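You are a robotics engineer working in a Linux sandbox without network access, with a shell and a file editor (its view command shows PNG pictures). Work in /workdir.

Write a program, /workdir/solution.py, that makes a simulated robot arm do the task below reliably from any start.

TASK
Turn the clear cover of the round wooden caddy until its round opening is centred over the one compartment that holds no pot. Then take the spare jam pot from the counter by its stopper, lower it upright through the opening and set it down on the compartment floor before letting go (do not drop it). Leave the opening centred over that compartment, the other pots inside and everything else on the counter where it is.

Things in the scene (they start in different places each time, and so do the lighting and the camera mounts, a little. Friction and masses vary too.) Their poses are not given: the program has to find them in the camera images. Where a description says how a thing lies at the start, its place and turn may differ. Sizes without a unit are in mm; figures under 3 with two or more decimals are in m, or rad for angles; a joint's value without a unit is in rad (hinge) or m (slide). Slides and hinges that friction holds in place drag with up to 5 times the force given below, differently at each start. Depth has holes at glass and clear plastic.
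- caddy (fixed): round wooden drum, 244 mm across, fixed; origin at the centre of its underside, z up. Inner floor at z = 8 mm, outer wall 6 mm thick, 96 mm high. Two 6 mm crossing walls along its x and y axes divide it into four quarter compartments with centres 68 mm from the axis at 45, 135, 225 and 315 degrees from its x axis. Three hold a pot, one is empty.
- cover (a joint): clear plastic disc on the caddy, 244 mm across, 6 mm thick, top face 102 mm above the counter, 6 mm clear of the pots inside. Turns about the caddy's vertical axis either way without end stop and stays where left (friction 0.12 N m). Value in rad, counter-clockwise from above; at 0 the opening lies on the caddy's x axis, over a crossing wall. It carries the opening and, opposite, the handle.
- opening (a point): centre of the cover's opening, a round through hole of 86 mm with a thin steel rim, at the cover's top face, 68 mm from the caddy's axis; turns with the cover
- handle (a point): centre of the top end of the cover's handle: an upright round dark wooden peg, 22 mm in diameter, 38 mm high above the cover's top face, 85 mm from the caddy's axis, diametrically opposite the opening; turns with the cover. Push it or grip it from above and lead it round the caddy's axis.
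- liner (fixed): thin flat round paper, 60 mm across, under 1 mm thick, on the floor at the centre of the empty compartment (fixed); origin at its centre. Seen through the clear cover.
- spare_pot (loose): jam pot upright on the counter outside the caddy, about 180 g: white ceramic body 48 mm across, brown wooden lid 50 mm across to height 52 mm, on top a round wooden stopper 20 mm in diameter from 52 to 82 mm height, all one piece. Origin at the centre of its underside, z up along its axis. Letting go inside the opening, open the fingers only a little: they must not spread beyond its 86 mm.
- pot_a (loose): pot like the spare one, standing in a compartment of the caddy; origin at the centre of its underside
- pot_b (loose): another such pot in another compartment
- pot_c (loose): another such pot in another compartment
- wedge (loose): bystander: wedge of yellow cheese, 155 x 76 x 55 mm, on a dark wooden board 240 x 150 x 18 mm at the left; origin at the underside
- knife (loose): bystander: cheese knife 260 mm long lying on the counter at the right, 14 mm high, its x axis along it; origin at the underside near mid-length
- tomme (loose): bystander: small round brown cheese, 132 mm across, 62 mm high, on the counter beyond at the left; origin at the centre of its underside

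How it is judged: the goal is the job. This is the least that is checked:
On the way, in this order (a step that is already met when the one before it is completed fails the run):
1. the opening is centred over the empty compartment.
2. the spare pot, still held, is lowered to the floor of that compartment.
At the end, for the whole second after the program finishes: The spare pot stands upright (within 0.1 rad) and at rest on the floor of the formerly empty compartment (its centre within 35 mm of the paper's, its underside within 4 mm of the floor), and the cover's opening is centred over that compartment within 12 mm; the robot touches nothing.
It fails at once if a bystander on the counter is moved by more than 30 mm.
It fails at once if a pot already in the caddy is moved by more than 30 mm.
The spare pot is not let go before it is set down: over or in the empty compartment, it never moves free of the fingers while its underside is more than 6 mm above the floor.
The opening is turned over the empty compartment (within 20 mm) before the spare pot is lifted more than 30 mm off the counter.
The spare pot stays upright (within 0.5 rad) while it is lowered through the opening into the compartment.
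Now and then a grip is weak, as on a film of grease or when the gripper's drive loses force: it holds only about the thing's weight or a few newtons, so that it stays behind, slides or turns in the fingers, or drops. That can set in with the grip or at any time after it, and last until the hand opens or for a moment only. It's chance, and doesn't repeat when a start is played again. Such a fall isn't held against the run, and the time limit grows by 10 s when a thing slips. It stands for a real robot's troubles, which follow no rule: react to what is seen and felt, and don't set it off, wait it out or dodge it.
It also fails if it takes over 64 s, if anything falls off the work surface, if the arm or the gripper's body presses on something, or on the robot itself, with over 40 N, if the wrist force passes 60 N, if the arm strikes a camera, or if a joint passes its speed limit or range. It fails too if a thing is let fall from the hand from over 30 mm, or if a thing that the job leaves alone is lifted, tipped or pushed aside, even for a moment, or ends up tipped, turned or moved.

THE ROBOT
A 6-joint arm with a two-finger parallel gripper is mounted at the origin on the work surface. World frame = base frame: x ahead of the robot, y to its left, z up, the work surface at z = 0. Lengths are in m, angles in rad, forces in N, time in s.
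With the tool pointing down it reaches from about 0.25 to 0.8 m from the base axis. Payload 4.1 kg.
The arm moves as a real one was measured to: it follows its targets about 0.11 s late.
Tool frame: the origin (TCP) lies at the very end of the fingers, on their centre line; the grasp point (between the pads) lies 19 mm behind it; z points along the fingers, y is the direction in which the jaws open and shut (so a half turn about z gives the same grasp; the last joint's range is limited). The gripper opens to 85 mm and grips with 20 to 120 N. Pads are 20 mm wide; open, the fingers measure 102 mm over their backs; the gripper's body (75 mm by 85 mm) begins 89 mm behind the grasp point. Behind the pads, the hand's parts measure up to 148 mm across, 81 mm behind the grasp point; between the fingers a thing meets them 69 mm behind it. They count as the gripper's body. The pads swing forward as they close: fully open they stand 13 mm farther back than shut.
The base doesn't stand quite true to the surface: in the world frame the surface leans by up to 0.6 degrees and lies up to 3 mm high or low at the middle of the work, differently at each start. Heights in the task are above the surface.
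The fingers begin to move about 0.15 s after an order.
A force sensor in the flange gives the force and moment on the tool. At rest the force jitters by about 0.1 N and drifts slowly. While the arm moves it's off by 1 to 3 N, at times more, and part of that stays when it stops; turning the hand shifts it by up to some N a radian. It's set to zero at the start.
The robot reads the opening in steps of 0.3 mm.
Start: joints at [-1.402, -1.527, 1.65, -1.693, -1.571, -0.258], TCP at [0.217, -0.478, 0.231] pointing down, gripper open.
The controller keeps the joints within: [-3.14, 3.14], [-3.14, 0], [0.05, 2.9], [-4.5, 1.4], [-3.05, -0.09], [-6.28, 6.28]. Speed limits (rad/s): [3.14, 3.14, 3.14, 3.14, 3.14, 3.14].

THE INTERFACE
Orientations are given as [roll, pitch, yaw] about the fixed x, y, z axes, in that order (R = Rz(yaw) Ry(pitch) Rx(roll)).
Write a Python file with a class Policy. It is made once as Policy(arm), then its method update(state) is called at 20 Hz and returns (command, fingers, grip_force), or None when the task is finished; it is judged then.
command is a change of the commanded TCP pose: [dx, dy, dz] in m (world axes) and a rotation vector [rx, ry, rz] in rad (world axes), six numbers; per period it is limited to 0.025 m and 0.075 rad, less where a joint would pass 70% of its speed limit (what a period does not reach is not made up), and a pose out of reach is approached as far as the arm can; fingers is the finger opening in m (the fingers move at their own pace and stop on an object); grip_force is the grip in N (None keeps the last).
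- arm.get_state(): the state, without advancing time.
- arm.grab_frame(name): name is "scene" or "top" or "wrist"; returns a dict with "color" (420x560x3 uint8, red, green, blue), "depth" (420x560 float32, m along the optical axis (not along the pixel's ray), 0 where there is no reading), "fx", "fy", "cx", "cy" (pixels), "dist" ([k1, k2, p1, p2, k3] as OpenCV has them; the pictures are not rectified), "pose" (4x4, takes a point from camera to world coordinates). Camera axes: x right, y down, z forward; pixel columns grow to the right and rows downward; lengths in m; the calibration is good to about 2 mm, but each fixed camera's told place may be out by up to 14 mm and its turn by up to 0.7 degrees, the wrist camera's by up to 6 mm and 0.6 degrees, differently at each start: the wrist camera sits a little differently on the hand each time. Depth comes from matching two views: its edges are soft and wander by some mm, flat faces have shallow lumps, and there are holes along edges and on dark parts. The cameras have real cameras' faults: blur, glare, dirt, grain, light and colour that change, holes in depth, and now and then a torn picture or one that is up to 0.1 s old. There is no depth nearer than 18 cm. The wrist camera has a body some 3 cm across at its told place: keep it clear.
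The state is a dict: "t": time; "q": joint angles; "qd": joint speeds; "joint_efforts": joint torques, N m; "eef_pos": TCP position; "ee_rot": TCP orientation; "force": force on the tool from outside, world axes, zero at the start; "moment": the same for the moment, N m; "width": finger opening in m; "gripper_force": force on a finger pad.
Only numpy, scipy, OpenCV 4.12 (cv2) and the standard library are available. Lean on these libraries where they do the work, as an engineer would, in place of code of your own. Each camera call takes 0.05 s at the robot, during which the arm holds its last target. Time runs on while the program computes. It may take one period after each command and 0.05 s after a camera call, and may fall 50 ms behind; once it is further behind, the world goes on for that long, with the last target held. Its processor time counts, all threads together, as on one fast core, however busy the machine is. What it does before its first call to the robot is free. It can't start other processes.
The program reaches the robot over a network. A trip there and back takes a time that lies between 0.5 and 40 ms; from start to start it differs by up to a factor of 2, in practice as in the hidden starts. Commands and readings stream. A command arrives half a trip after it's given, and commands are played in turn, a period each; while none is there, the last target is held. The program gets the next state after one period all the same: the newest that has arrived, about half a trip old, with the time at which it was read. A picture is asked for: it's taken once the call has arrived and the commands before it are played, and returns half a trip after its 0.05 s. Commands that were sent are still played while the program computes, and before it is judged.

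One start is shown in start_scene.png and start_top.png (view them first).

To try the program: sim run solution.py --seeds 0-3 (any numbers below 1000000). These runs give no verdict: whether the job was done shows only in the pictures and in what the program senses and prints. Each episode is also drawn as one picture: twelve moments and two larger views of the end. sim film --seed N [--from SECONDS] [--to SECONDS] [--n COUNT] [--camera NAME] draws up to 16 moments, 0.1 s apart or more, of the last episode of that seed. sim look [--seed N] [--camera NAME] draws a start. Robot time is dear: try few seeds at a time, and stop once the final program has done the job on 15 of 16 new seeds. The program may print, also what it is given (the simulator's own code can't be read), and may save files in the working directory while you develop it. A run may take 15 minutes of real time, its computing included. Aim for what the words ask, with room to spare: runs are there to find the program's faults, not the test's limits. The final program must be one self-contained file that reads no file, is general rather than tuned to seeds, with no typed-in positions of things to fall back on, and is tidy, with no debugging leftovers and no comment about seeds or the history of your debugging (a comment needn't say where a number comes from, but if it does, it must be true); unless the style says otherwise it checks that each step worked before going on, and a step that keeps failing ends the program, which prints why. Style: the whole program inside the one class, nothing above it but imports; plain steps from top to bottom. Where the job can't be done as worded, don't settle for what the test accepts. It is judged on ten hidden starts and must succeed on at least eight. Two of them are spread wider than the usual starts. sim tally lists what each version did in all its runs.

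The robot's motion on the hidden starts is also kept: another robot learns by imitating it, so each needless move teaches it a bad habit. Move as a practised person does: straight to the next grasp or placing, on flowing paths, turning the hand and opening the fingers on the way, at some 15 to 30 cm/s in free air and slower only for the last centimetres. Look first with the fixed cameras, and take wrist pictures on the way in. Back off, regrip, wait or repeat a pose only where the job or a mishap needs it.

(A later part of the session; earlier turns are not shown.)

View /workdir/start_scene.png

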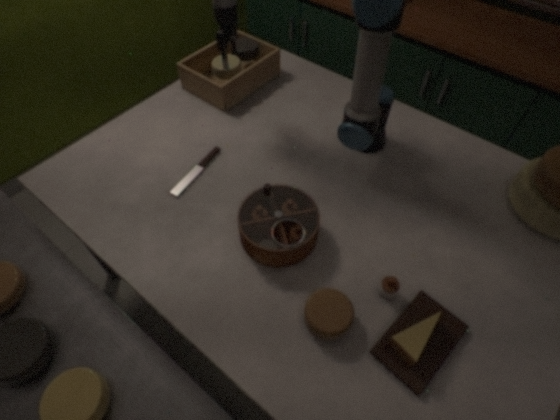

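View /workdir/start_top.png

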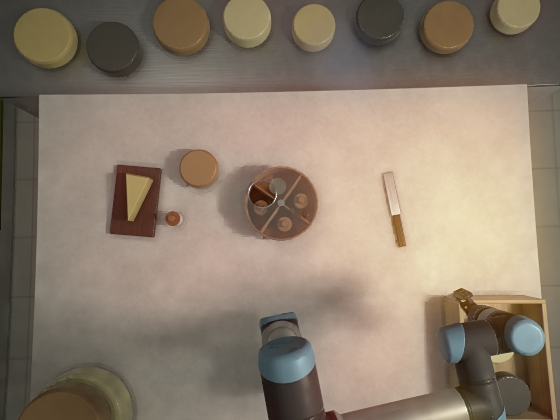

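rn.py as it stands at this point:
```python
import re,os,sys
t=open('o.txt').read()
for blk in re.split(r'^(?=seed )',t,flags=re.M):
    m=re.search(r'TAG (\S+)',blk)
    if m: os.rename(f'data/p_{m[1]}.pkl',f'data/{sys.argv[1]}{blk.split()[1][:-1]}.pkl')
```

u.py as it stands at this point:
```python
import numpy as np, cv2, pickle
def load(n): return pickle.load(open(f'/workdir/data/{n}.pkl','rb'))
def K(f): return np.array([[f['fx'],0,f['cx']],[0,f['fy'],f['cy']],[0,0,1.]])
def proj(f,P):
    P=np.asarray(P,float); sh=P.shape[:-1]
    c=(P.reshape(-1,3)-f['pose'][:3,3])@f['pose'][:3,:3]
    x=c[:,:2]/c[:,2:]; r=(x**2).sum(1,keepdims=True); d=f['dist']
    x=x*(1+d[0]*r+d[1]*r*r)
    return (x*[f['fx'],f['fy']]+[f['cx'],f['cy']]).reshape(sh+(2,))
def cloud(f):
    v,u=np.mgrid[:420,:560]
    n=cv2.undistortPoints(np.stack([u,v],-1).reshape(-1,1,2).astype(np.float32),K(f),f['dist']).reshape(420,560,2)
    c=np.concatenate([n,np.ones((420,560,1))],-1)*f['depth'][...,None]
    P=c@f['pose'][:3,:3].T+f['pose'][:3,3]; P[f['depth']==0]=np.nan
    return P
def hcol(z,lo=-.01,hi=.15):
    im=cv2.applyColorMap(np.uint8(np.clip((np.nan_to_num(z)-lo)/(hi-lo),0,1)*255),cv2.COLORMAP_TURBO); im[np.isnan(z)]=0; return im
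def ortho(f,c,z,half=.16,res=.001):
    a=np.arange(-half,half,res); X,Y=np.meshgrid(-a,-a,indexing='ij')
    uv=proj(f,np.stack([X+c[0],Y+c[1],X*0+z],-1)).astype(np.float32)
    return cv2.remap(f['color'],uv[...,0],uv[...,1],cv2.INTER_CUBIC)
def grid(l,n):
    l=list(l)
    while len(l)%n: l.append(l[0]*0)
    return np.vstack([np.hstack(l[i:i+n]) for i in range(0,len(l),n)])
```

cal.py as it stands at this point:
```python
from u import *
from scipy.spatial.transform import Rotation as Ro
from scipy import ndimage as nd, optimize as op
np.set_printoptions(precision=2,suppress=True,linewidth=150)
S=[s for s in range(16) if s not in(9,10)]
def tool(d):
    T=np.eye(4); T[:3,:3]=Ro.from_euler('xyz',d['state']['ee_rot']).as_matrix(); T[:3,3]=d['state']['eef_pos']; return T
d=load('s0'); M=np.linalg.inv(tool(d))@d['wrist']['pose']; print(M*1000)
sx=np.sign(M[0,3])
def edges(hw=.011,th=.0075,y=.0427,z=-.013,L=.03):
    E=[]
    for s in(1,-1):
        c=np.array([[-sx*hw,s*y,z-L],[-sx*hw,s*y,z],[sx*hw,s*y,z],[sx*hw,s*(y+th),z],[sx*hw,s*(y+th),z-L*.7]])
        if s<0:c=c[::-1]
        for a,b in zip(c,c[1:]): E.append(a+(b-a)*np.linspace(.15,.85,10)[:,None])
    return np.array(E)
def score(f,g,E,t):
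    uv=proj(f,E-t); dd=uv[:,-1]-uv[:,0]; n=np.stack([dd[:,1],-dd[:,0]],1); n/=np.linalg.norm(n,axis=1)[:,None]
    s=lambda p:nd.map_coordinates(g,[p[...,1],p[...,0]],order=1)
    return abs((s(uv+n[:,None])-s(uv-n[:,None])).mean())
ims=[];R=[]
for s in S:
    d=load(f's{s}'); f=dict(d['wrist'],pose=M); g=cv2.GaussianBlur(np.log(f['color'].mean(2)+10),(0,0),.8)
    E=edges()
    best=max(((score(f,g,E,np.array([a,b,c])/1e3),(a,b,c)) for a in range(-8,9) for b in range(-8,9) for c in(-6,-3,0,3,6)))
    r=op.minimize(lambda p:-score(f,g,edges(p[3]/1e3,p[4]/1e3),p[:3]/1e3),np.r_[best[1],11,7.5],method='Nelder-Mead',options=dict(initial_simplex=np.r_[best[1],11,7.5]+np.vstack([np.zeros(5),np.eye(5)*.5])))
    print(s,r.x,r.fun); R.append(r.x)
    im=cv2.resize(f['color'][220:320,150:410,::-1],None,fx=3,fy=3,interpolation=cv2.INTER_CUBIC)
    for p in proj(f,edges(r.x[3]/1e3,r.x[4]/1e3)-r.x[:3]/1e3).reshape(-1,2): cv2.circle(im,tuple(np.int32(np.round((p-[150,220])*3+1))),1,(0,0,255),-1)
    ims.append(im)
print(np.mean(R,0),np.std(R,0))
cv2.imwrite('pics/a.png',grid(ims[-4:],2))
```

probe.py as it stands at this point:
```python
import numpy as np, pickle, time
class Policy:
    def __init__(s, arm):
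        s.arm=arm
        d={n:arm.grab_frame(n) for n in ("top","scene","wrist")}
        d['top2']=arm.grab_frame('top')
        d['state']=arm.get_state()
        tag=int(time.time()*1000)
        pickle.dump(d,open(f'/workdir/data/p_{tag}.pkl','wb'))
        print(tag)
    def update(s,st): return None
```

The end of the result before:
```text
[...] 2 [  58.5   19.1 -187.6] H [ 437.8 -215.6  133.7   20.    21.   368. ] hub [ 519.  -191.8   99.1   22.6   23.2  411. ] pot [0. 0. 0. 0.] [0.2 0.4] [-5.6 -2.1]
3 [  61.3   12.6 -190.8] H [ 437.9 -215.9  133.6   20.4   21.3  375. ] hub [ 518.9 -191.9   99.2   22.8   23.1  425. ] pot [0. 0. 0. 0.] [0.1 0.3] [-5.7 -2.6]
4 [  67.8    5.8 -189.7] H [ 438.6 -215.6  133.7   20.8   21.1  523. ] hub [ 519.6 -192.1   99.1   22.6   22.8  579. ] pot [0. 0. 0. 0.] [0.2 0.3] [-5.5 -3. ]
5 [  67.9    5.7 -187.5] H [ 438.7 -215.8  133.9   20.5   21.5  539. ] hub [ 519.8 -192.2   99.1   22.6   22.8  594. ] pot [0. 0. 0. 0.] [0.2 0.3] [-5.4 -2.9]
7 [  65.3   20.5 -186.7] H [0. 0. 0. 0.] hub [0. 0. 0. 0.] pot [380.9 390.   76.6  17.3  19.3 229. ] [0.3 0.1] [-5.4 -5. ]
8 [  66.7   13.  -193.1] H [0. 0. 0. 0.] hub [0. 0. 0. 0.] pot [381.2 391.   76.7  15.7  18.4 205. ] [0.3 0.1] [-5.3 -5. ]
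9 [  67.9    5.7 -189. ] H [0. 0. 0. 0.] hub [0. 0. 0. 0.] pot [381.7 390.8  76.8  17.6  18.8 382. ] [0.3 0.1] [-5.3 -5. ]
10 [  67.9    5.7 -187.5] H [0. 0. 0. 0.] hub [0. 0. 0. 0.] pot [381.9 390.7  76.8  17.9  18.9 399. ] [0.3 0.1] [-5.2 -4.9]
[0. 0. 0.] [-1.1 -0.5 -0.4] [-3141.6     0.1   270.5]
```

```bash
cd /workdir; cat > solution.py <<'E'
import cv2
import numpy as np
from scipy import ndimage, optimize
from scipy.spatial import cKDTree
from scipy.spatial.transform import Rotation


class Policy:
    """Turns the caddy's opening over the empty compartment and sets the spare pot down in it.

    run() lists the steps. Each is a generator that yields one command per control period.
    A pot's pose is the centre of its stopper's top together with its axis.
    """

    # The things: radii, distances from the caddy's axis ("arm") and heights, in m.
    COVER_R, COVER_Z, WALL_Z, FLOOR_Z = 0.122, 0.102, 0.096, 0.008
    OPENING_ARM, OPENING_R, RIM_R, LINER_R = 0.068, 0.043, 0.0445, 0.030
    HANDLE_ARM, HANDLE_R, HANDLE_Z = 0.085, 0.011, 0.140
    HUB_R, HUB_Z = 0.012, 0.105
    POT_R, LID_Z, STOPPER_R, POT_Z = 0.025, 0.052, 0.010, 0.082

    # The hand: finger openings, how far the fingertips reach down a peg, and the grip in N.
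    OPEN, AJAR, GRIP_DEPTH = 0.060, 0.033, 0.024
    HANDLE_GRIP, POT_GRIP = 20, 40

    PERIOD, TRIES = 0.05, 4
    UP = np.array([0.0, 0.0, 1.0])

    class Failure(Exception):
        """A step keeps failing."""

    def __init__(self, arm):
        self.arm = arm
        self.state = arm.get_state()
        self.pos, self.rot = self.tool_pose()
        self.park = self.pos, self.rot
        self.velocity, self.spin = np.zeros(3), np.zeros(3)
        self.fingers, self.grip = 0.085, self.HANDLE_GRIP
        self.rays = {}
        self.steps = self.run()

    def update(self, state):
        self.state = state
        try:
            return next(self.steps, None)
        except self.Failure as reason:
            print(f"Stopped: {reason}.")
            return None

    # ------------------------------------------------------------------ the steps

    def run(self):
        self.calibrate_wrist_camera()
        self.survey()
        for _ in range(self.TRIES):
            yield from self.turn_cover()
            if (yield from self.pick_pot()) and (yield from self.carry_pot()) and (yield from self.lower_pot()):
                break
            yield from self.find_pot_again()
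        else:
            raise self.Failure("the pot could not be brought into the compartment")
        yield from self.check_result()
        print("Done: the pot stands in the compartment, under the opening.")

    def calibrate_wrist_camera(self):
        """The open fingertips show how far the camera sits from its told place."""
        shifts = [self.find_mount_shift(self.arm.grab_frame("wrist")) for _ in range(2)]
        if np.linalg.norm(shifts[0] - shifts[1]) > 0.001:
            shifts.append(self.find_mount_shift(self.arm.grab_frame("wrist")))
        self.mount_shift = np.median(shifts, axis=0)

    def survey(self):
        """Find the caddy, its empty compartment and the pot in two top pictures that agree."""
        previous = np.inf
        for _ in range(2 * self.TRIES):
            frame = self.top_frame()
            points = self.cloud(frame)
            cover = self.find_cover(frame)
            if cover is None:
                continue
            self.centre, self.angle = cover
            points = points[self.apart(points, self.centre) > self.COVER_R + 0.01]
            self.pot = self.find_pot_blob(points[points[:, 2] > 0.032])
            if self.pot is None:
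                continue
            places = np.r_[self.centre, self.handle(), self.pot[:2]]
            if abs(places - previous).max() < 0.008:
                break
            previous = places
        else:
            raise self.Failure("the top camera does not show the caddy and the spare pot")
        self.bay = self.find_empty_bay(frame)
        self.scenery = points[self.apart(points, self.pot) > self.POT_R + 0.02] - self.centre
        self.pot[2], self.pot_axis = self.POT_Z, self.UP
        # Kept relative to the caddy, so that wrist pictures of the caddy correct these places too.
        self.pot_home = self.pot - self.centre
        self.pot = None

    def turn_cover(self):
        """Lead the handle round until the opening is seen to lie over the empty compartment."""
        turns = 0
        while self.bay is None or self.apart(self.opening(), self.bay_floor()) > 0.005:
            if turns == self.TRIES:
                raise self.Failure("the cover could not be turned over the empty compartment")
            turns += 1
            if (yield from self.grip_handle()):
                yield from self.lead_handle()
            yield from self.release(self.OPEN)
            yield from self.go(self.at_height(self.pos, self.handle()[2] + 0.06), within=0.025)
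            yield from self.look_until(lambda: self.see_cover(turned=True), "the handle is lost from view")

    def grip_handle(self):
        """Grip from above with the jaws along the handle's path, so that a pad pushes it."""
        yaw = self.yaw() + self.wrap(self.angle - self.yaw(), np.pi)
        if self.bay is None:
            yaw = self.angle  # puts the wrist camera over the compartments
        rot = self.pointing_down(yaw)
        self.fingers = self.OPEN
        yield from self.go(self.handle() + 0.075 * self.UP, rot, within=0.035)
        self.see_cover()
        yield from self.go(self.handle() + 0.025 * self.UP, rot, within=0.012)
        yield from self.look_until(self.see_cover, "the wrist camera does not show the handle")
        if self.bay is None:
            yield from self.look_until(self.see_bay, "no compartment is seen to be empty")
        return (yield from self.grip_peg(self.handle() - self.GRIP_DEPTH * self.UP, rot, self.HANDLE_GRIP))

    def lead_handle(self):
        """Swing the hand about the caddy's axis the shorter way, giving way to radial force."""
        rest, radius, rate = self.state["force"], self.HANDLE_ARM, 0.0
        while abs(left := self.wrap(self.bay - self.angle)) > 0.002:
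            load = self.state["force"] - rest
            if np.linalg.norm(load) > 35 or not self.holding():
                break
            outward = load @ self.polar(-1, self.angle)
            radius += 0.00003 * (outward - np.clip(outward, -6, 6))
            rate = min(rate + 4 * self.PERIOD, 1.35, np.sqrt(5 * abs(left)), abs(left) / self.PERIOD)
            turn = np.sign(left) * rate * self.PERIOD
            self.angle += turn
            goal = self.at_height(self.centre + self.polar(-radius, self.angle), self.pos[2])
            yield self.command(goal - self.pos, turn * self.UP)

    def pick_pot(self):
        """Grip the upright pot by its stopper; a pot that fell over is stood up first."""
        if self.pot is None:
            self.pot = self.centre + self.pot_home
        if self.tilt(self.pot_axis) > 0.2 and not (yield from self.raise_fallen_pot()):
            return False
        self.fingers = self.AJAR if self.in_caddy(self.pot) else self.OPEN
        rot = self.clearest_turn(self.pot - self.GRIP_DEPTH * self.UP)
        yield from self.travel(self.pot + 0.07 * self.UP, rot)
        yield from self.go(self.pot + 0.025 * self.UP, rot, within=0.012)
        if not any(self.see_pot() for _ in range(self.TRIES)):
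            return False
        gripped = yield from self.grip_peg(self.pot - self.GRIP_DEPTH * self.UP, rot, self.POT_GRIP)
        self.hang = self.POT_Z - self.GRIP_DEPTH
        return gripped

    def carry_pot(self):
        """Bring the pot over the opening and check there how it hangs in the fingers."""
        if self.in_caddy(self.pot):
            return (yield from self.go(self.pos + 0.012 * self.UP, stop=self.dropped))
        above = self.opening() + self.hang * self.UP
        if not ((yield from self.travel(above + 0.035 * self.UP, hang=self.hang, stop=self.dropped))
                and (yield from self.go(above + 0.015 * self.UP, within=0.005, stop=self.dropped))):
            return False
        points = self.cloud(self.wrist_frame())
        self.see_rim(points)
        self.see_held_pot(points)
        if self.tilt(self.pot_axis) > 0.2 or self.apart(self.opening(), self.bay_floor()) > 0.009:
            yield from self.stand_pot_on_counter()
            return False
        return True

    def lower_pot(self):
        """Set the pot on the compartment's floor, open the fingers a little and draw them out."""
        floor = self.at_height(self.opening(), self.bay_floor()[2])
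        if not (yield from self.set_down(floor + self.hang * self.UP)):
            if self.dropped():
                return False
            self.see_held_pot(self.cloud(self.wrist_frame()))
            if self.pot[2] - self.POT_Z > floor[2] + 0.004:
                yield from self.stand_pot_on_counter()
                return False
        yield from self.release(self.AJAR)
        yield from self.go(self.at_height(self.pos, self.opening()[2] + 0.055), speed=0.2)
        self.pot = floor + self.POT_Z * self.UP
        return any(self.see_pot() for _ in range(self.TRIES))

    def check_result(self):
        """Confirm the pot's place, and centre the cover again if it was brushed."""
        underside = self.pot - self.POT_Z * self.UP
        if self.apart(underside, self.bay_floor()) > 0.025 or abs(underside[2] - self.bay_floor()[2]) > 0.006:
            raise self.Failure("the pot is not seen standing on the compartment's floor")
        self.see_rim(self.cloud(self.wrist_frame()))
        yield from self.turn_cover()

    # ------------------------------------------------------------------ after a mishap

    def find_pot_again(self):
        """Rise and look for the pot until it is at rest, with the top camera if it got far."""
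        yield from self.release(self.AJAR)
        yield from self.go(self.at_height(self.pos, max(self.pos[2] + 0.03, 0.16)))
        if (yield from self.watch_pot()):
            return
        yield from self.go(self.at_height(self.pos, 0.26), within=0.04)
        yield from self.go(self.at_height(self.pos - self.polar(0.1, self.yaw()), 0.3), self.pointing_down(self.yaw()))
        if (yield from self.watch_pot()):
            return
        yield from self.go(*self.park)
        place = self.find_pot_blob(self.stray_points(self.cloud(self.top_frame())))
        if place is not None:
            yield from self.travel(place + 0.1 * self.UP, within=0.001)
        if place is None or not (yield from self.watch_pot()):
            raise self.Failure("the pot slipped and is nowhere to be seen")

    def watch_pot(self):
        """Fit the pot's pose to wrist pictures until two in a row agree."""
        previous, misses = np.inf, 0
        for _ in range(20):
            yield from self.hold(3)
            points = self.stray_points(self.cloud(self.wrist_frame()))
            place = self.find_pot_blob(points)
            pose = None if place is None else self.find_pot_pose(points[self.apart(points, place) < 0.06], place)
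            if pose is None:
                misses += 1
                if misses == 2:
                    break
                continue
            self.pot, self.pot_axis = pose
            if np.linalg.norm(self.pot - previous) < 0.002:
                return True
            previous = self.pot
        return False

    def raise_fallen_pot(self):
        """Grip the stopper with the hand leaning half as far as the pot does, and stand the pot up."""
        heading = np.arctan2(self.pot_axis[1], self.pot_axis[0])
        down = self.pointing_down(self.yaw() + self.wrap(heading - self.yaw(), np.pi))
        self.fingers = self.AJAR if self.in_caddy(self.pot) else 0.045
        yield from self.travel(self.pot + 0.11 * self.UP - down.apply([0.04, 0, 0]), down, within=0.001)
        if not (yield from self.watch_pot()):
            return False
        if self.in_caddy(self.pot) and self.tilt(self.pot_axis) > 0.8:
            raise self.Failure("the pot fell over inside the caddy, out of the fingers' reach")
        heading = np.arctan2(self.pot_axis[1], self.pot_axis[0])
        lean = Rotation.from_rotvec(self.polar(self.tilt(self.pot_axis) / 2, heading + np.pi / 2))
        rot = lean * self.pointing_down(self.yaw() + self.wrap(heading - self.yaw(), np.pi))
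        grasp = self.pot - 0.012 * self.pot_axis + rot.apply([0, 0, 0.008])
        yield from self.go(grasp - rot.apply([0, 0, 0.05]), rot, within=0.008)
        if not (yield from self.grip_peg(grasp, rot, 2 * self.POT_GRIP)):
            return False
        return (yield from self.stand_pot_on_counter())

    def stand_pot_on_counter(self):
        """Put the held pot upright where it first stood, for a fresh grip."""
        righting = Rotation.align_vectors(self.UP, self.pot_axis)[0]
        home = self.centre + self.pot_home
        goal, rot = home + righting.apply(self.pos - self.pot), righting * self.rot
        if not ((yield from self.go(self.pos + 0.1 * self.UP, within=0.03, stop=self.dropped))
                and (yield from self.travel(goal + 0.1 * self.UP, rot, self.POT_Z, 0.01, self.dropped))):
            return False
        yield from self.set_down(goal)
        yield from self.release(self.OPEN)
        yield from self.go(self.pos - rot.apply([0, 0, 0.04]) + 0.03 * self.UP, within=0.015)
        self.pot, self.pot_axis = home, self.UP
        return True

    # ------------------------------------------------------------------ motion

    def command(self, shift, turn):
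        self.pos, self.rot = self.pos + shift, Rotation.from_rotvec(turn) * self.rot
        self.velocity, self.spin = shift / self.PERIOD, turn / self.PERIOD
        return np.r_[shift, turn], self.fingers, self.grip

    def hold(self, periods=1):
        for _ in range(periods):
            yield self.command(np.zeros(3), np.zeros(3))

    def go(self, goal, rot=None, speed=0.28, within=0.0002, stop=None):
        """Head for a pose; False if stop() cut the move short.

        The move ends `within` of the goal and keeps its velocity, so the next one rounds the corner.
        """
        rot = self.rot if rot is None else rot
        while True:
            way, turn = goal - self.pos, (rot * self.rot.inv()).as_rotvec()
            distance, angle = np.linalg.norm(way), np.linalg.norm(turn)
            if stop and stop():
                return False
            if distance <= within and angle <= 4 * within:
                return True
            time = max(distance / speed, np.sqrt(distance), angle / 1.2, np.sqrt(angle / 4), 0.08)
            velocity = self.velocity + self.capped(way / time - self.velocity, 1.1 * self.PERIOD)
            spin = self.spin + self.capped(self.capped(1.3 * turn / time, 1.2) - self.spin, 5 * self.PERIOD)
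            yield self.command(velocity * self.PERIOD, spin * self.PERIOD)

    def travel(self, goal, rot=None, hang=0.0, within=0.03, stop=None):
        """Cross to above the goal, just high enough for the hand and what hangs below it."""
        obstacles = self.obstacles()
        gaps = cKDTree(np.linspace(self.pos, goal, 40)[:, :2]).query(obstacles[:, :2])[0]
        height = obstacles[gaps < 0.05, 2].max(initial=0) + hang + 0.03
        if self.pos[2] < height - 0.03:
            if not (yield from self.go(self.at_height(self.pos, height), within=0.03, stop=stop)):
                return False
        return (yield from self.go(self.at_height(goal, max(goal[2], height)), rot, within=within, stop=stop))

    def grip_peg(self, grasp, rot, force):
        """Move in and close the fingers; True if they stop on something as thick as a peg."""
        if not (yield from self.go(grasp, rot, speed=0.1, stop=self.pressed(12))):
            yield from self.go(self.state["eef_pos"] - rot.apply([0, 0, 0.01]))
            return False
        self.fingers, self.grip = 0.0, force
        for period in range(30):
            width = self.state["width"]
            yield from self.hold()
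            if period > 4 and abs(width - self.state["width"]) < 0.0005:
                break
        return self.holding()

    def set_down(self, goal):
        """Lower the pot, creeping at the end; True if it is felt to land at the expected height."""
        if (yield from self.go(goal + 0.004 * self.UP, speed=0.14, within=0.001, stop=self.pressed(6))):
            landed = self.pressed(2.5)
            yield from self.go(goal - 0.005 * self.UP, speed=0.01, stop=lambda: landed() or self.dropped())
            felt = landed()
        else:
            felt = False
        yield self.command((self.state["eef_pos"][2] - self.pos[2]) * self.UP, np.zeros(3))
        return felt and self.holding()

    def release(self, width):
        self.fingers = width
        for _ in range(20):
            yield from self.hold()
            if self.state["width"] > self.AJAR - 0.003:
                return
        raise self.Failure("the fingers do not open")

    def clearest_turn(self, grasp):
        """The downward orientation nearest the present one that leaves room around the hand."""
        near = self.obstacles() - grasp
        near = near[(near[:, 2] > -0.01) & (np.hypot(near[:, 0], near[:, 1]) < 0.12)]
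        half_x = np.interp(near[:, 2], [0.03, 0.1], [0.012, 0.025])
        half_y = np.interp(near[:, 2], [0.03, 0.06, 0.1], [self.fingers / 2 + 0.01, self.fingers / 2 + 0.035, 0.074])

        def cost(turn):
            x, y, _ = abs(self.pointing_down(self.yaw() + turn).inv().apply(near)).T
            return abs(turn) - 200 * np.maximum(x - half_x, y - half_y).min(initial=0.015)

        return self.pointing_down(self.yaw() + min(np.radians(np.arange(-90, 91, 10)), key=cost))

    # ------------------------------------------------------------------ what is felt and known

    def holding(self):
        return 0.014 < self.state["width"] < 0.028

    def dropped(self):
        return self.state["width"] < 0.014

    def pressed(self, force):
        """A test for the hand being pushed up by this much more than it is now."""
        rest = self.state["force"][2]
        return lambda: self.state["force"][2] - rest > force

    def tool_pose(self):
        return np.array(self.state["eef_pos"]), Rotation.from_euler("xyz", self.state["ee_rot"])

    def yaw(self):
        jaws = self.rot.apply([0, 1, 0])
        return np.arctan2(jaws[0], -jaws[1])

    def handle(self):
        return self.centre + self.polar(-self.HANDLE_ARM, self.angle, self.HANDLE_Z)

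    def opening(self):
        return self.centre + self.polar(self.OPENING_ARM, self.angle, self.COVER_Z)

    def bay_floor(self):
        return self.centre + self.polar(self.OPENING_ARM, self.bay, self.FLOOR_Z)

    def in_caddy(self, point):
        return self.apart(point, self.centre) < self.COVER_R and point[2] < self.opening()[2]

    def obstacles(self):
        """Points on the bystanders, the cover and its handle."""
        around = np.linspace(0, 2 * np.pi, 90)
        cover = self.centre + self.polar(np.linspace(0, self.COVER_R, 25)[:, None], around, self.COVER_Z).reshape(-1, 3)
        low = (self.scenery[:, 2] > 0.03) & (self.scenery[:, 2] < 0.1)
        return np.vstack([self.centre + self.scenery[low], cover[self.apart(cover, self.opening()) > self.OPENING_R],
                          self.handle() + self.polar(self.HANDLE_R, around)])

    # ------------------------------------------------------------------ looking from the wrist

    def look_until(self, see, complaint):
        """Take a picture; should it not serve, take others from a little higher and farther back."""
        for _ in range(self.TRIES):
            if see() or see():
                return
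            yield from self.go(self.pos + 0.015 * self.UP - self.polar(0.015, self.yaw()))
        raise self.Failure(complaint)

    def see_cover(self, turned=False):
        """Update the caddy's place and the cover's angle from the handle and, if it shows, the hub."""
        points = self.cloud(self.wrist_frame())
        handle = self.find_round_top(points, self.handle(), 0.055, self.HANDLE_R)
        if handle is None:
            return False
        axis = self.centre if turned else handle + self.polar(self.HANDLE_ARM, self.angle, -self.HANDLE_Z)
        hub = self.find_round_top(points, axis + self.HUB_Z * self.UP, 0.017, self.HUB_R)
        if hub is not None and abs(self.apart(hub, handle) - self.HANDLE_ARM) < 0.002:
            axis = hub
        self.angle = np.arctan2(axis[1] - handle[1], axis[0] - handle[0])
        self.centre = handle + self.polar(self.HANDLE_ARM, self.angle, -self.HANDLE_Z)
        return True

    def see_bay(self):
        self.bay = self.find_empty_bay(self.wrist_frame())
        return self.bay is not None

    def see_rim(self, points):
        """Update the cover's angle from the opening's steel rim, if enough of it shows."""
        opening = self.opening()
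        points = points[abs(points[:, 2] - opening[2]) < 0.005]
        points = points[(abs(self.apart(points, opening) - self.RIM_R) < 0.015)
                        & (self.apart(points, self.centre) > self.HUB_R + 0.006)]
        if len(points) < 100 or np.ptp(points, axis=0).max() < self.RIM_R:
            return
        fit = optimize.least_squares(lambda middle: self.apart(points, middle) - self.RIM_R, opening[:2],
                                     loss="soft_l1", f_scale=0.001)
        if np.median(abs(fit.fun)) < 0.002 and abs(self.apart(fit.x, self.centre) - self.OPENING_ARM) < 0.005:
            self.angle = np.arctan2(fit.x[1] - self.centre[1], fit.x[0] - self.centre[0])

    def see_pot(self):
        """Update the place of the upright pot from its stopper."""
        top = self.find_round_top(self.cloud(self.wrist_frame()), self.pot, 0.028, self.STOPPER_R)
        if top is not None:
            self.pot, self.pot_axis = top, self.UP
        return top is not None

    def see_held_pot(self, points):
        """Update the pose of the pot in the hand from the part of it that shows below the fingers."""
        tip = self.arm.get_state()["eef_pos"]
        top, axis = tip + (self.POT_Z - self.hang) * self.UP, self.UP
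        points = points[(points[:, 2] < tip[2] - 0.001) & (points[:, 2] > tip[2] - 0.045)]
        points = points[self.apart(points, tip) < 0.035]
        if len(points) > 100:
            misfit, seen_top, seen_axis = self.fit_pot(points, top, axis)
            if misfit < 0.0015 and (abs(seen_top[2] - top[2]) > 0.004 or self.tilt(seen_axis) > 0.1):
                top, axis = seen_top, seen_axis
        self.pot, self.pot_axis = self.pos + top - tip, axis
        self.hang = self.POT_Z + tip[2] - top[2]

    # ------------------------------------------------------------------ finding things in pictures

    def find_mount_shift(self, frame):
        """The shift of the camera, in its own axes, that lays the pads' outline on their picture."""
        pos, rot = self.tool_pose()
        grey = np.float32(cv2.cvtColor(frame["color"], cv2.COLOR_RGB2GRAY))
        shade = cv2.GaussianBlur(np.log(grey + 10), (0, 0), 0.8)
        pad = np.array([[-9.6, 42.7, -43], [-9.6, 42.7, -13], [9.6, 42.7, -13], [9.6, 49.4, -13], [9.6, 49.4, -34]])
        pads = [pos + rot.apply(corners / 1000) for corners in (pad, pad[::-1] * [1, -1, 1])]
        edges = np.array([np.linspace(a, b, 9)[1:-1] for corners in pads for a, b in zip(corners, corners[1:])])
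        outline = self.project(frame, edges)
        normals = (outline[:, -1:] - outline[:, :1])[..., ::-1] * [1, -1]
        normals /= np.linalg.norm(normals, axis=-1, keepdims=True)

        def contrast(shift):
            pixels = self.project(frame, edges - (shift @ frame["pose"][:3, :3].T)[..., None, None, :])
            return (self.lookup(shade, pixels + normals) - self.lookup(shade, pixels - normals)).mean((-1, -2))

        shifts = np.mgrid[-9:10, -9:10, -6:7:3].reshape(3, -1).T / 1000
        return self.climb(contrast, shifts[contrast(shifts).argmax()], 0.0007)

    def find_cover(self, frame):
        """Centre and angle of the cover: a disc without depth, but for its handle and opening."""
        holes = cv2.GaussianBlur(np.float32(frame["depth"] == 0), (0, 0), 1)

        def clear(points):
            return np.nan_to_num(self.sample(frame, holes, points))

        cell = 0.006
        x, y = np.mgrid[0.1:0.95:cell, -0.7:0.7:cell]
        radius = np.hypot(*np.mgrid[-25:26, -25:26]) * cell
        disc, border = radius < self.COVER_R, (radius > self.COVER_R) & (radius < 0.15)
        plan = clear(np.dstack([x, y, np.full_like(x, self.COVER_Z)]))
        match = cv2.filter2D(plan, -1, disc / disc.sum() - border / border.sum())
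        around = np.linspace(0, 2 * np.pi, 90, endpoint=False)
        inner, outer = (self.polar(self.COVER_R + side, around, self.COVER_Z) for side in (-0.003, 0.003))
        centre = np.array([x.flat[match.argmax()], y.flat[match.argmax()], 0])
        centre[:2] = self.climb(lambda xy: np.mean(clear(inner + [*xy, 0]) - clear(outer + [*xy, 0])), centre[:2], 0.002)

        angles = np.radians(np.arange(0, 360, 0.5))[:, None]
        handles = centre + self.polar(-self.HANDLE_ARM, angles, self.HANDLE_Z - 0.015)
        openings = centre + self.polar(self.OPENING_ARM, angles, self.COVER_Z)
        ring = self.polar(1, around[::3])
        fit = (clear(openings + 0.05 * ring) - clear(openings + 0.04 * ring) - clear(handles + 0.009 * ring)).mean(1)
        return (centre, angles[fit.argmax(), 0]) if match.max() > 0.45 and fit.max() > -0.5 else None

    def find_empty_bay(self, frame):
        """The direction of the compartment whose floor shows the paper's edge, or None if in doubt."""
        color = np.float32(frame["color"])
        walls = np.radians(np.arange(0, 90, 0.5)[:, None] + [0, 90, 180, 270])[..., None]
        crests = self.centre + self.polar(np.linspace(0.02, 0.11, 20), walls, self.WALL_Z)
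        left, crest, right = (self.sample(frame, color[..., 0], crests + self.polar(side, walls + np.pi / 2))
                              for side in (-0.007, 0, 0.007))
        ridge = 2 * crest - left - right
        bays = walls[np.nansum(np.sign(ridge) * np.sqrt(abs(ridge)), (1, 2)).argmax()] + np.pi / 4

        paleness = color @ np.float32([-0.5, 0.5, 0.5])
        papers = self.centre + self.polar(self.OPENING_ARM, bays, self.FLOOR_Z)
        around = np.linspace(0, 2 * np.pi, 40, endpoint=False)
        edge = sum(-np.sign(side) * self.sample(frame, paleness, papers + self.polar(self.LINER_R + side, around))
                   for side in (-0.006, -0.003, 0.003, 0.006))
        scores = np.percentile(np.nan_to_num(edge), 35, axis=1)
        second, best = np.sort(scores)[-2:]
        return bays[scores.argmax(), 0] if best > 6 + 2 * max(second, 0) else None

    def find_pot_blob(self, points):
        """The top middle of the largest pot-sized cluster of points, or None."""
        cells = tuple(((points[:, :2] + 1) / 0.005).astype(int).T)
        plan = np.zeros((400, 400), np.uint8)
        plan[cells] = 1
        labels = cv2.connectedComponents(plan)[1][cells]
        counts = np.bincount(labels)
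        for label in np.argsort(-counts)[:np.count_nonzero(counts > 50)]:
            blob = points[labels == label]
            width, length = 4 * np.sqrt(abs(np.linalg.eigvalsh(np.cov(blob[:, :2].T))))
            place = self.at_height(blob.mean(0), np.percentile(blob[:, 2], 97))
            ground = self.COVER_Z if self.apart(place, self.centre) < self.COVER_R else 0
            if 0.028 < width < 0.07 and length < 0.105 and place[2] < ground + self.POT_Z + 0.03:
                return place
        return None

    def find_round_top(self, points, guess, search, radius):
        """The centre of a peg's top face near a guess, or None unless nearly all of it shows."""
        points = points[abs(points[:, 2] - guess[2]) < 0.015]
        points = points[self.apart(points, guess) < search]
        if len(points) < 40:
            return None
        points = points[self.apart(points, np.median(points, axis=0)) < radius + 0.007]
        if len(points) < 40:
            return None
        hull = cv2.convexHull(np.float32(points[:, :2] - guess[:2]) * 1000)
        moments = cv2.moments(hull)
        if not 0.72 < moments["m00"] / (np.pi * (1000 * radius) ** 2) < 1.45:
            return None
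        middle = guess[:2] + np.array([moments["m10"], moments["m01"]]) / moments["m00"] / 1000
        return np.r_[middle, np.percentile(points[:, 2], 60)]

    def stray_points(self, points):
        """The raised points that belong neither to the caddy, the hand nor the bystanders."""
        height = points[:, 2] - self.centre[2]
        off_caddy = ((self.apart(points, self.centre) > self.COVER_R + 0.006) | (height > self.HUB_Z + 0.007)
                     | (self.apart(points, self.opening()) < self.OPENING_R - 0.005))
        points = points[off_caddy & (height > 0.024) & (points[:, 2] < min(self.pos[2] - 0.01, 0.2))
                        & (self.apart(points, self.handle()) > self.HANDLE_R + 0.006)]
        scenery = cKDTree(self.centre + self.scenery[self.scenery[:, 2] > 0.012])
        return points[np.isinf(scenery.query(points, distance_upper_bound=0.012)[0])]

    def find_pot_pose(self, points, place):
        """The pose, standing or lying, that explains the points best, or None if none does."""
        lying = self.polar(1, np.arange(6) * np.pi / 3)
        starts = [(place, self.UP)] + [(place - self.POT_R * self.UP + 0.048 * axis, axis) for axis in lying]
        misfit, top, axis = min((self.fit_pot(points, *start) for start in starts), key=lambda fit: fit[0])
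        on_stopper = (top - points) @ axis < self.POT_Z - self.LID_Z - 0.008
        return (top, axis) if misfit < 0.002 and on_stopper.sum() > 20 else None

    def fit_pot(self, points, top, axis):
        """Fit the pot's two cylinders to the points; gives the mean misfit and the pose."""
        points = points[::1 + len(points) // 300]

        def misfits(pose):
            direction = pose[3:] / np.linalg.norm(pose[3:])
            along = (points - pose[:3]) @ direction + self.POT_Z
            across = np.linalg.norm(np.cross(points - pose[:3], direction), axis=1)
            body = np.maximum(across - self.POT_R, np.maximum(-along, along - self.LID_Z))
            stopper = np.maximum(across - self.STOPPER_R, np.maximum(-along, along - self.POT_Z))
            return np.r_[np.minimum(body, stopper), 0.05 * (pose[:3] - top), 0.002 * (pose[3:] - axis)]

        fit = optimize.least_squares(misfits, np.r_[top, axis], loss="soft_l1", f_scale=0.001,
                                     x_scale=[0.03] * 3 + [1] * 3, ftol=1e-3, max_nfev=30)
        return abs(fit.fun).mean(), fit.x[:3], fit.x[3:] / np.linalg.norm(fit.x[3:])

    # ------------------------------------------------------------------ cameras and geometry

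    def wrist_frame(self):
        frame = self.arm.grab_frame("wrist")
        pose = frame["pose"].copy()
        pose[:3, 3] += pose[:3, :3] @ self.mount_shift
        return dict(frame, pose=pose)

    def top_frame(self):
        """A top picture, its pose corrected so that the counter lies at z = 0."""
        frame = self.arm.grab_frame("top")
        points = self.cloud(frame)[::23]
        terms, plane = np.c_[points[:, :2], np.ones(len(points))], np.zeros(3)
        for band in (0.04, 0.015, 0.008):
            near = abs(terms @ plane - points[:, 2]) < band
            plane = np.linalg.lstsq(terms[near], points[near, 2], rcond=None)[0]
        levelling = np.eye(4)
        levelling[:3, :3] = Rotation.from_rotvec([-plane[1], plane[0], 0]).as_matrix()
        levelling[2, 3] = -plane[2]
        return dict(frame, pose=levelling @ frame["pose"])

    def cloud(self, frame):
        """The world points of a depth picture that lie ahead of the robot and about within its reach."""
        lens = fx, fy, cx, cy = frame["fx"], frame["fy"], frame["cx"], frame["cy"]
        if lens not in self.rays:
            pixels = np.float32(np.dstack(np.indices(frame["depth"].shape)[::-1])).reshape(-1, 1, 2)
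            flat = cv2.undistortPoints(pixels, np.array([[fx, 0, cx], [0, fy, cy], [0, 0, 1]]), frame["dist"])
            self.rays[lens] = cv2.convertPointsToHomogeneous(flat)[:, 0]
        depth = frame["depth"].ravel()
        points = (self.rays[lens] * depth[:, None]) @ frame["pose"][:3, :3].T + frame["pose"][:3, 3]
        return points[(depth > 0) & (points[:, 0] > 0.1) & (points[:, 0] ** 2 + points[:, 1] ** 2 < 0.9 ** 2)]

    @staticmethod
    def project(frame, points):
        local = (points - frame["pose"][:3, 3]) @ frame["pose"][:3, :3]
        flat = local[..., :2] / local[..., 2:]
        r2 = (flat ** 2).sum(-1, keepdims=True)
        flat = flat * (1 + frame["dist"][0] * r2 + frame["dist"][1] * r2 ** 2)
        return flat * [frame["fx"], frame["fy"]] + [frame["cx"], frame["cy"]]

    def sample(self, frame, image, points):
        return self.lookup(image, self.project(frame, points))

    @staticmethod
    def lookup(image, pixels):
        return ndimage.map_coordinates(image, [pixels[..., 1], pixels[..., 0]], float, order=1, cval=np.nan)

    @staticmethod
    def climb(score, start, step):
        """The nearest maximum of a score."""
        simplex = np.vstack([start, start + step * np.eye(len(start))])
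        return optimize.minimize(lambda x: -score(x), start, method="Nelder-Mead",
                                 options=dict(initial_simplex=simplex, xatol=step / 20, fatol=np.inf)).x

    @staticmethod
    def polar(radius, angle, z=0.0):
        return np.stack(np.broadcast_arrays(radius * np.cos(angle), radius * np.sin(angle), z), -1)

    @staticmethod
    def apart(a, b):
        """Horizontal distance."""
        return np.hypot(a[..., 0] - b[0], a[..., 1] - b[1])

    @staticmethod
    def at_height(point, z):
        return np.array([point[0], point[1], z])

    @staticmethod
    def pointing_down(yaw):
        return Rotation.from_euler("xyz", [np.pi, 0, yaw])

    @staticmethod
    def tilt(axis):
        return np.arccos(np.clip(axis[2], -1, 1))

    @staticmethod
    def wrap(angle, period=2 * np.pi):
        return (angle + period / 2) % period - period / 2

    @staticmethod
    def capped(vector, length):
        return vector * length / max(np.linalg.norm(vector), length)
E
cat > devtail.py <<'E'


Base = Policy
class Policy(Base):
    def __init__(s, arm):
        s.log=[]; s.frames=[]; np.set_printoptions(precision=1,suppress=True,linewidth=170)
        class A:
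            get_state=staticmethod(arm.get_state)
            @staticmethod
            def grab_frame(n):
                f=arm.grab_frame(n); s.frames.append(dict(f,name=n,state=s.state)); return f
        super().__init__(A)
    def where(s):
        g=s.steps; n=[]
        while g is not None and hasattr(g,'gi_code'): n.append(g.gi_code.co_name); g=g.gi_yieldfrom
        return '/'.join(n[1:])
    def update(s, st):
        import pickle, traceback
        try: r=super().update(st)
        except Exception: print(traceback.format_exc()); r=None
        s.log.append(dict(st,cmd=s.pos,where=s.where(),fingers=s.fingers))
        if r is None or st['t']>60:
            tag='%d'%(abs(s.frames[3]['pose']).sum()*1e7); print('TAG',tag)
            pickle.dump(dict(frames=s.frames,log=s.log,shift=s.mount_shift,vars={k:getattr(s,k,None) for k in('centre','angle','bay','scenery','pot','pos','hang','pot_home')}),open(f'/workdir/data/p_{tag}.pkl','wb')); return None
        return r
    def P(s,*a): print('%.2f'%s.state['t'],*a)
    def survey(s):
        super().survey(); s.P('survey',s.centre*1e3,np.degrees([s.angle,s.bay or np.nan]),'pot',(s.centre+s.pot_home)*1e3,'shift',s.mount_shift*1e3,len(s.frames))
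    def see_cover(s,turned=False):
        r=super().see_cover(turned); s.P('cover',r,s.centre*1e3,np.degrees([s.angle])%360); return r
    def see_rim(s,p):
        a=s.angle; r=super().see_rim(p); s.P('rim',a!=s.angle,s.centre*1e3,np.degrees([s.angle])%360,'off %.1f'%(s.apart(s.opening(),s.bay_floor())*1e3)); return r
    def see_pot(s):
        a=s.pot; r=super().see_pot(); s.P('pot',r,s.pot*1e3,(s.pot-a)*1e3); return r
    def fit_pot(s,p,t,a):
        r=super().fit_pot(p,t,a)
        if s.inh: s.P('held',len(p),'%.2f'%(r[0]*1e3),(r[1]-t)*1e3,'tilt %.2f'%s.tilt(r[2]))
        return r
    inh=False
    def see_held_pot(s,p):
        s.inh=True; r=super().see_held_pot(p); s.inh=False; return r
    def find_pot_pose(s,p,q):
        r=super().find_pot_pose(p,q); s.P('pose',len(p),q*1e3,r and (r[0]*1e3,r[1]*100)); return r
    def set_down(s,g):
        r=yield from super().set_down(g); s.P('set_down',r,(s.state['eef_pos']-g)*1e3); return r
    def find_pot_again(s):
        s.P('MISHAP',s.log[-1]['where'],s.pos*1e3,s.state['width']); return (yield from super().find_pot_again())
E
cat > go.sh <<'E'
cat solution.py devtail.py $3 > dev.py; sim run dev.py --seeds $1 > o.txt; grep -v TAG o.txt | sed 's/(forces smoothed.*limit)//'; python3 rn.py ${2:-r}
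E
cat > t3.py <<'E'
from u import *; from solution import *; import time
np.set_printoptions(precision=1,suppress=True,linewidth=170)
class A:
    def get_state(s): return s.st
    def grab_frame(s,n): return s.f[n]
for s in range(16):
    if s in(9,10): continue
    d=load(f's{s}'); a=A(); a.st=d['state']; a.f=d; p=Policy(a); t=time.process_time(); p.calibrate_wrist_camera(); p.survey(); print(s,p.mount_shift*1e3,p.centre*1e3,np.degrees([p.angle,p.bay]),(p.centre+p.pot_home)*1e3,round(time.process_time()-t,2))
for s in range(4):
    F=load(f'f{s}')['frames']; a=A(); a.st=F[0]['state']; a.f=dict(wrist=F[0],top=F[1]); p=Policy(a); p.calibrate_wrist_camera(); p.survey(); print(np.degrees([p.angle,p.bay]))
    for i in(2,3,4,5):
        a.f['wrist']=F[i]; t=time.process_time(); r=p.see_cover(); t=time.process_time()-t; b=p.find_empty_bay(p.wrist_frame()); print(r,p.centre*1e3,np.degrees([p.angle,b or np.nan])%360,round(t,3),end=' ')
        P=p.cloud(p.wrist_frame()); an=p.angle; p.see_rim(P); q=P[(abs(P[:,2]-p.opening()[2])<.005)&(abs(p.apart(P,p.opening())-.045)<.006)]
        print('rim',np.degrees([p.angle])%360,len(q),len(q) and (np.percentile(p.apart(q,p.opening()),[10,50,90])*1e3,np.percentile(q[:,2]-p.opening()[2],[10,50,90])*1e3)); p.angle=an
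    for i in(8,9,10):
        p.pot=p.centre+p.pot_home; a.f['wrist']=F[i]; print(p.see_pot(),p.pot*1e3,(p.pot-p.centre-p.pot_home)*1e3)
E
OMP_NUM_THREADS=1 python3 t3.py
```

```text
0 [-1.1 -3.6  1.8] [565.8 -29.1   0. ] [190.  224.5] [555.9 176.6  82. ] 0.15
1 [ 4.6 -2.6  0.3] [621.7 -58.3   0. ] [129. 271.] [604.7 251.5  82. ] 0.13
2 [-0.5 -4.  -1.7] [ 602.3 -104.8    0. ] [234.5  96. ] [480.5 145.7  82. ] 0.14
3 [ 0.3 -0.3  3.4] [ 522.  -201.8    0. ] [ 15. 165.] [385.6 374.6  82. ] 0.14
4 [ 0.5  2.2 -3.7] [593.8  10.5   0. ] [208.5 250.5] [556.8 351.6  82. ] 0.14
5 [-0.9  4.8 -1. ] [559.2  77.6   0. ] [279.  340.5] [409.  405.5  82. ] 0.15
6 [-1.2 -1.5  4.4] [606.6 -26.6   0. ] [  1.  209.5] [590.7 241.9  82. ] 0.14
7 [ 2.  -0.6  1.4] [539.3   6.2   0. ] [236.5 379. ] [452.5 200.7  82. ] 0.15
8 [ 2.5 -1.8  1. ] [574.4 -19.4   0. ] [ 98.5 310.5] [463.3 141.2  82. ] 0.15
11 [-1.3 -4.1 -2.6] [ 467.3 -114.     0. ] [154. 121.] [469.6 284.9  82. ] 0.15
12 [1.2 0.7 4.3] [638.4 -48.8   0. ] [222.5  92.5] [597.7 223.7  82. ] 0.15
13 [-2.7 -0.5  2.7] [548.6  -3.3   0. ] [267.  146.5] [576.1 310.7  82. ] 0.15
14 [-0.8 -2.6  0.4] [ 519.9 -179.2    0. ] [136.  176.5] [528.  335.7  82. ] 0.15
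15 [ 6.  -0.4  4.1] [534.9  66.9   0. ] [204.   66.5] [619.1 275.8  82. ] 0.15
[190.  224.5]
True [558.  -31.6  -1.6] [191.6 226. ] 0.024 rim [190.9] 124 (array([42.9, 45. , 46.6]), array([-1.1,  0.9,  2. ]))
True [558.3 -31.4  -1.4] [191.3   nan] 0.007 rim [191.3] 115 (array([42.5, 44.6, 46.2]), array([-0.7,  1.1,  2.3]))
True [558.6 -31.8  -1.2] [191.3   nan] 0.007 rim [191.3] 0 0
True [558.8 -31.5  -1.2] [191.3   nan] 0.006 rim [191.3] 0 0
True [545.4 174.   81.3] [-3.2  3.7  0.4]
True [545.5 172.6  81.7] [-3.1  2.2  0.9]
True [545.8 172.8  81.8] [-2.8  2.4  1. ]
[129.5 270.5]
True [633.4 -81.5  -3.2] [129.5 271. ] 0.022 rim [129.5] 92 (array([42.9, 44.6, 46.5]), array([0.5, 2.2, 3.3]))
True [633.9 -81.5  -2.9] [129.4 271.5] 0.006 rim [128.6] 158 (array([43. , 44.7, 46.2]), array([-1. ,  1.2,  2.2]))
True [634.6 -81.2  -2.7] [129.4 272.5] 0.006 rim [129.4] 0 0
True [634.6 -81.3  -2.8] [129.4 272. ] 0.006 rim [129.4] 0 0
True [618.3 231.1  79.2] [-0.4  3.4 -0. ]
True [617.9 231.3  79.5] [-0.7  3.6  0.2]
True [618.2 231.3  79.5] [-0.4  3.6  0.2]
[234.5  96. ]
True [ 589.1 -110.7   -3.4] [234.5  95.5] 0.024 rim [233.4] 220 (array([43.6, 45.1, 46.5]), array([-1.2,  0.4,  1.5]))
True [ 589.2 -110.    -3.1] [234.5  96. ] 0.006 rim [234.5] 60 (array([43.9, 45.1, 46.5]), array([-1.3,  0.1,  1.1]))
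True [ 589.3 -109.6   -3.1] [234.5  95.5] 0.006 rim [234.5] 0 0
True [ 589.3 -109.4   -3. ] [234.5  95. ] 0.006 rim [234.5] 0 0
True [464.7 140.1  79.4] [-0.8  0.3  0.4]
True [464.9 140.4  79.8] [-0.6  0.6  0.8]
True [464.9 140.   79.9] [-0.6  0.2  0.9]
[ 15.5 165. ]
True [ 519.1 -191.5   -6.3] [ 16.4 165. ] 0.023 rim [16.5] 563 (array([43.9, 45.5, 47.1]), array([-0.1,  1.3,  2.5]))
True [ 519.4 -191.8   -6.4] [ 16.6 165. ] 0.006 rim [16.2] 698 (array([44.1, 45.6, 47.1]), array([-0.2,  1. ,  2.3]))
True [ 520.2 -191.8   -6.3] [ 16.2 164. ] 0.007 rim [16.1] 1022 (array([44.3, 45.8, 47.3]), array([-0. ,  1.2,  2.2]))
True [ 520.2 -192.1   -6.2] [ 16.2 164. ] 0.007 rim [16.2] 1058 (array([44.2, 45.7, 47.2]), array([-0. ,  1.1,  2.1]))
True [379.2 390.7  76.4] [-3.3  4.8  0.6]
True [379.8 390.   76.7] [-2.7  4.1  0.9]
True [379.8 389.9  76.7] [-2.7  4.   0.9]
```

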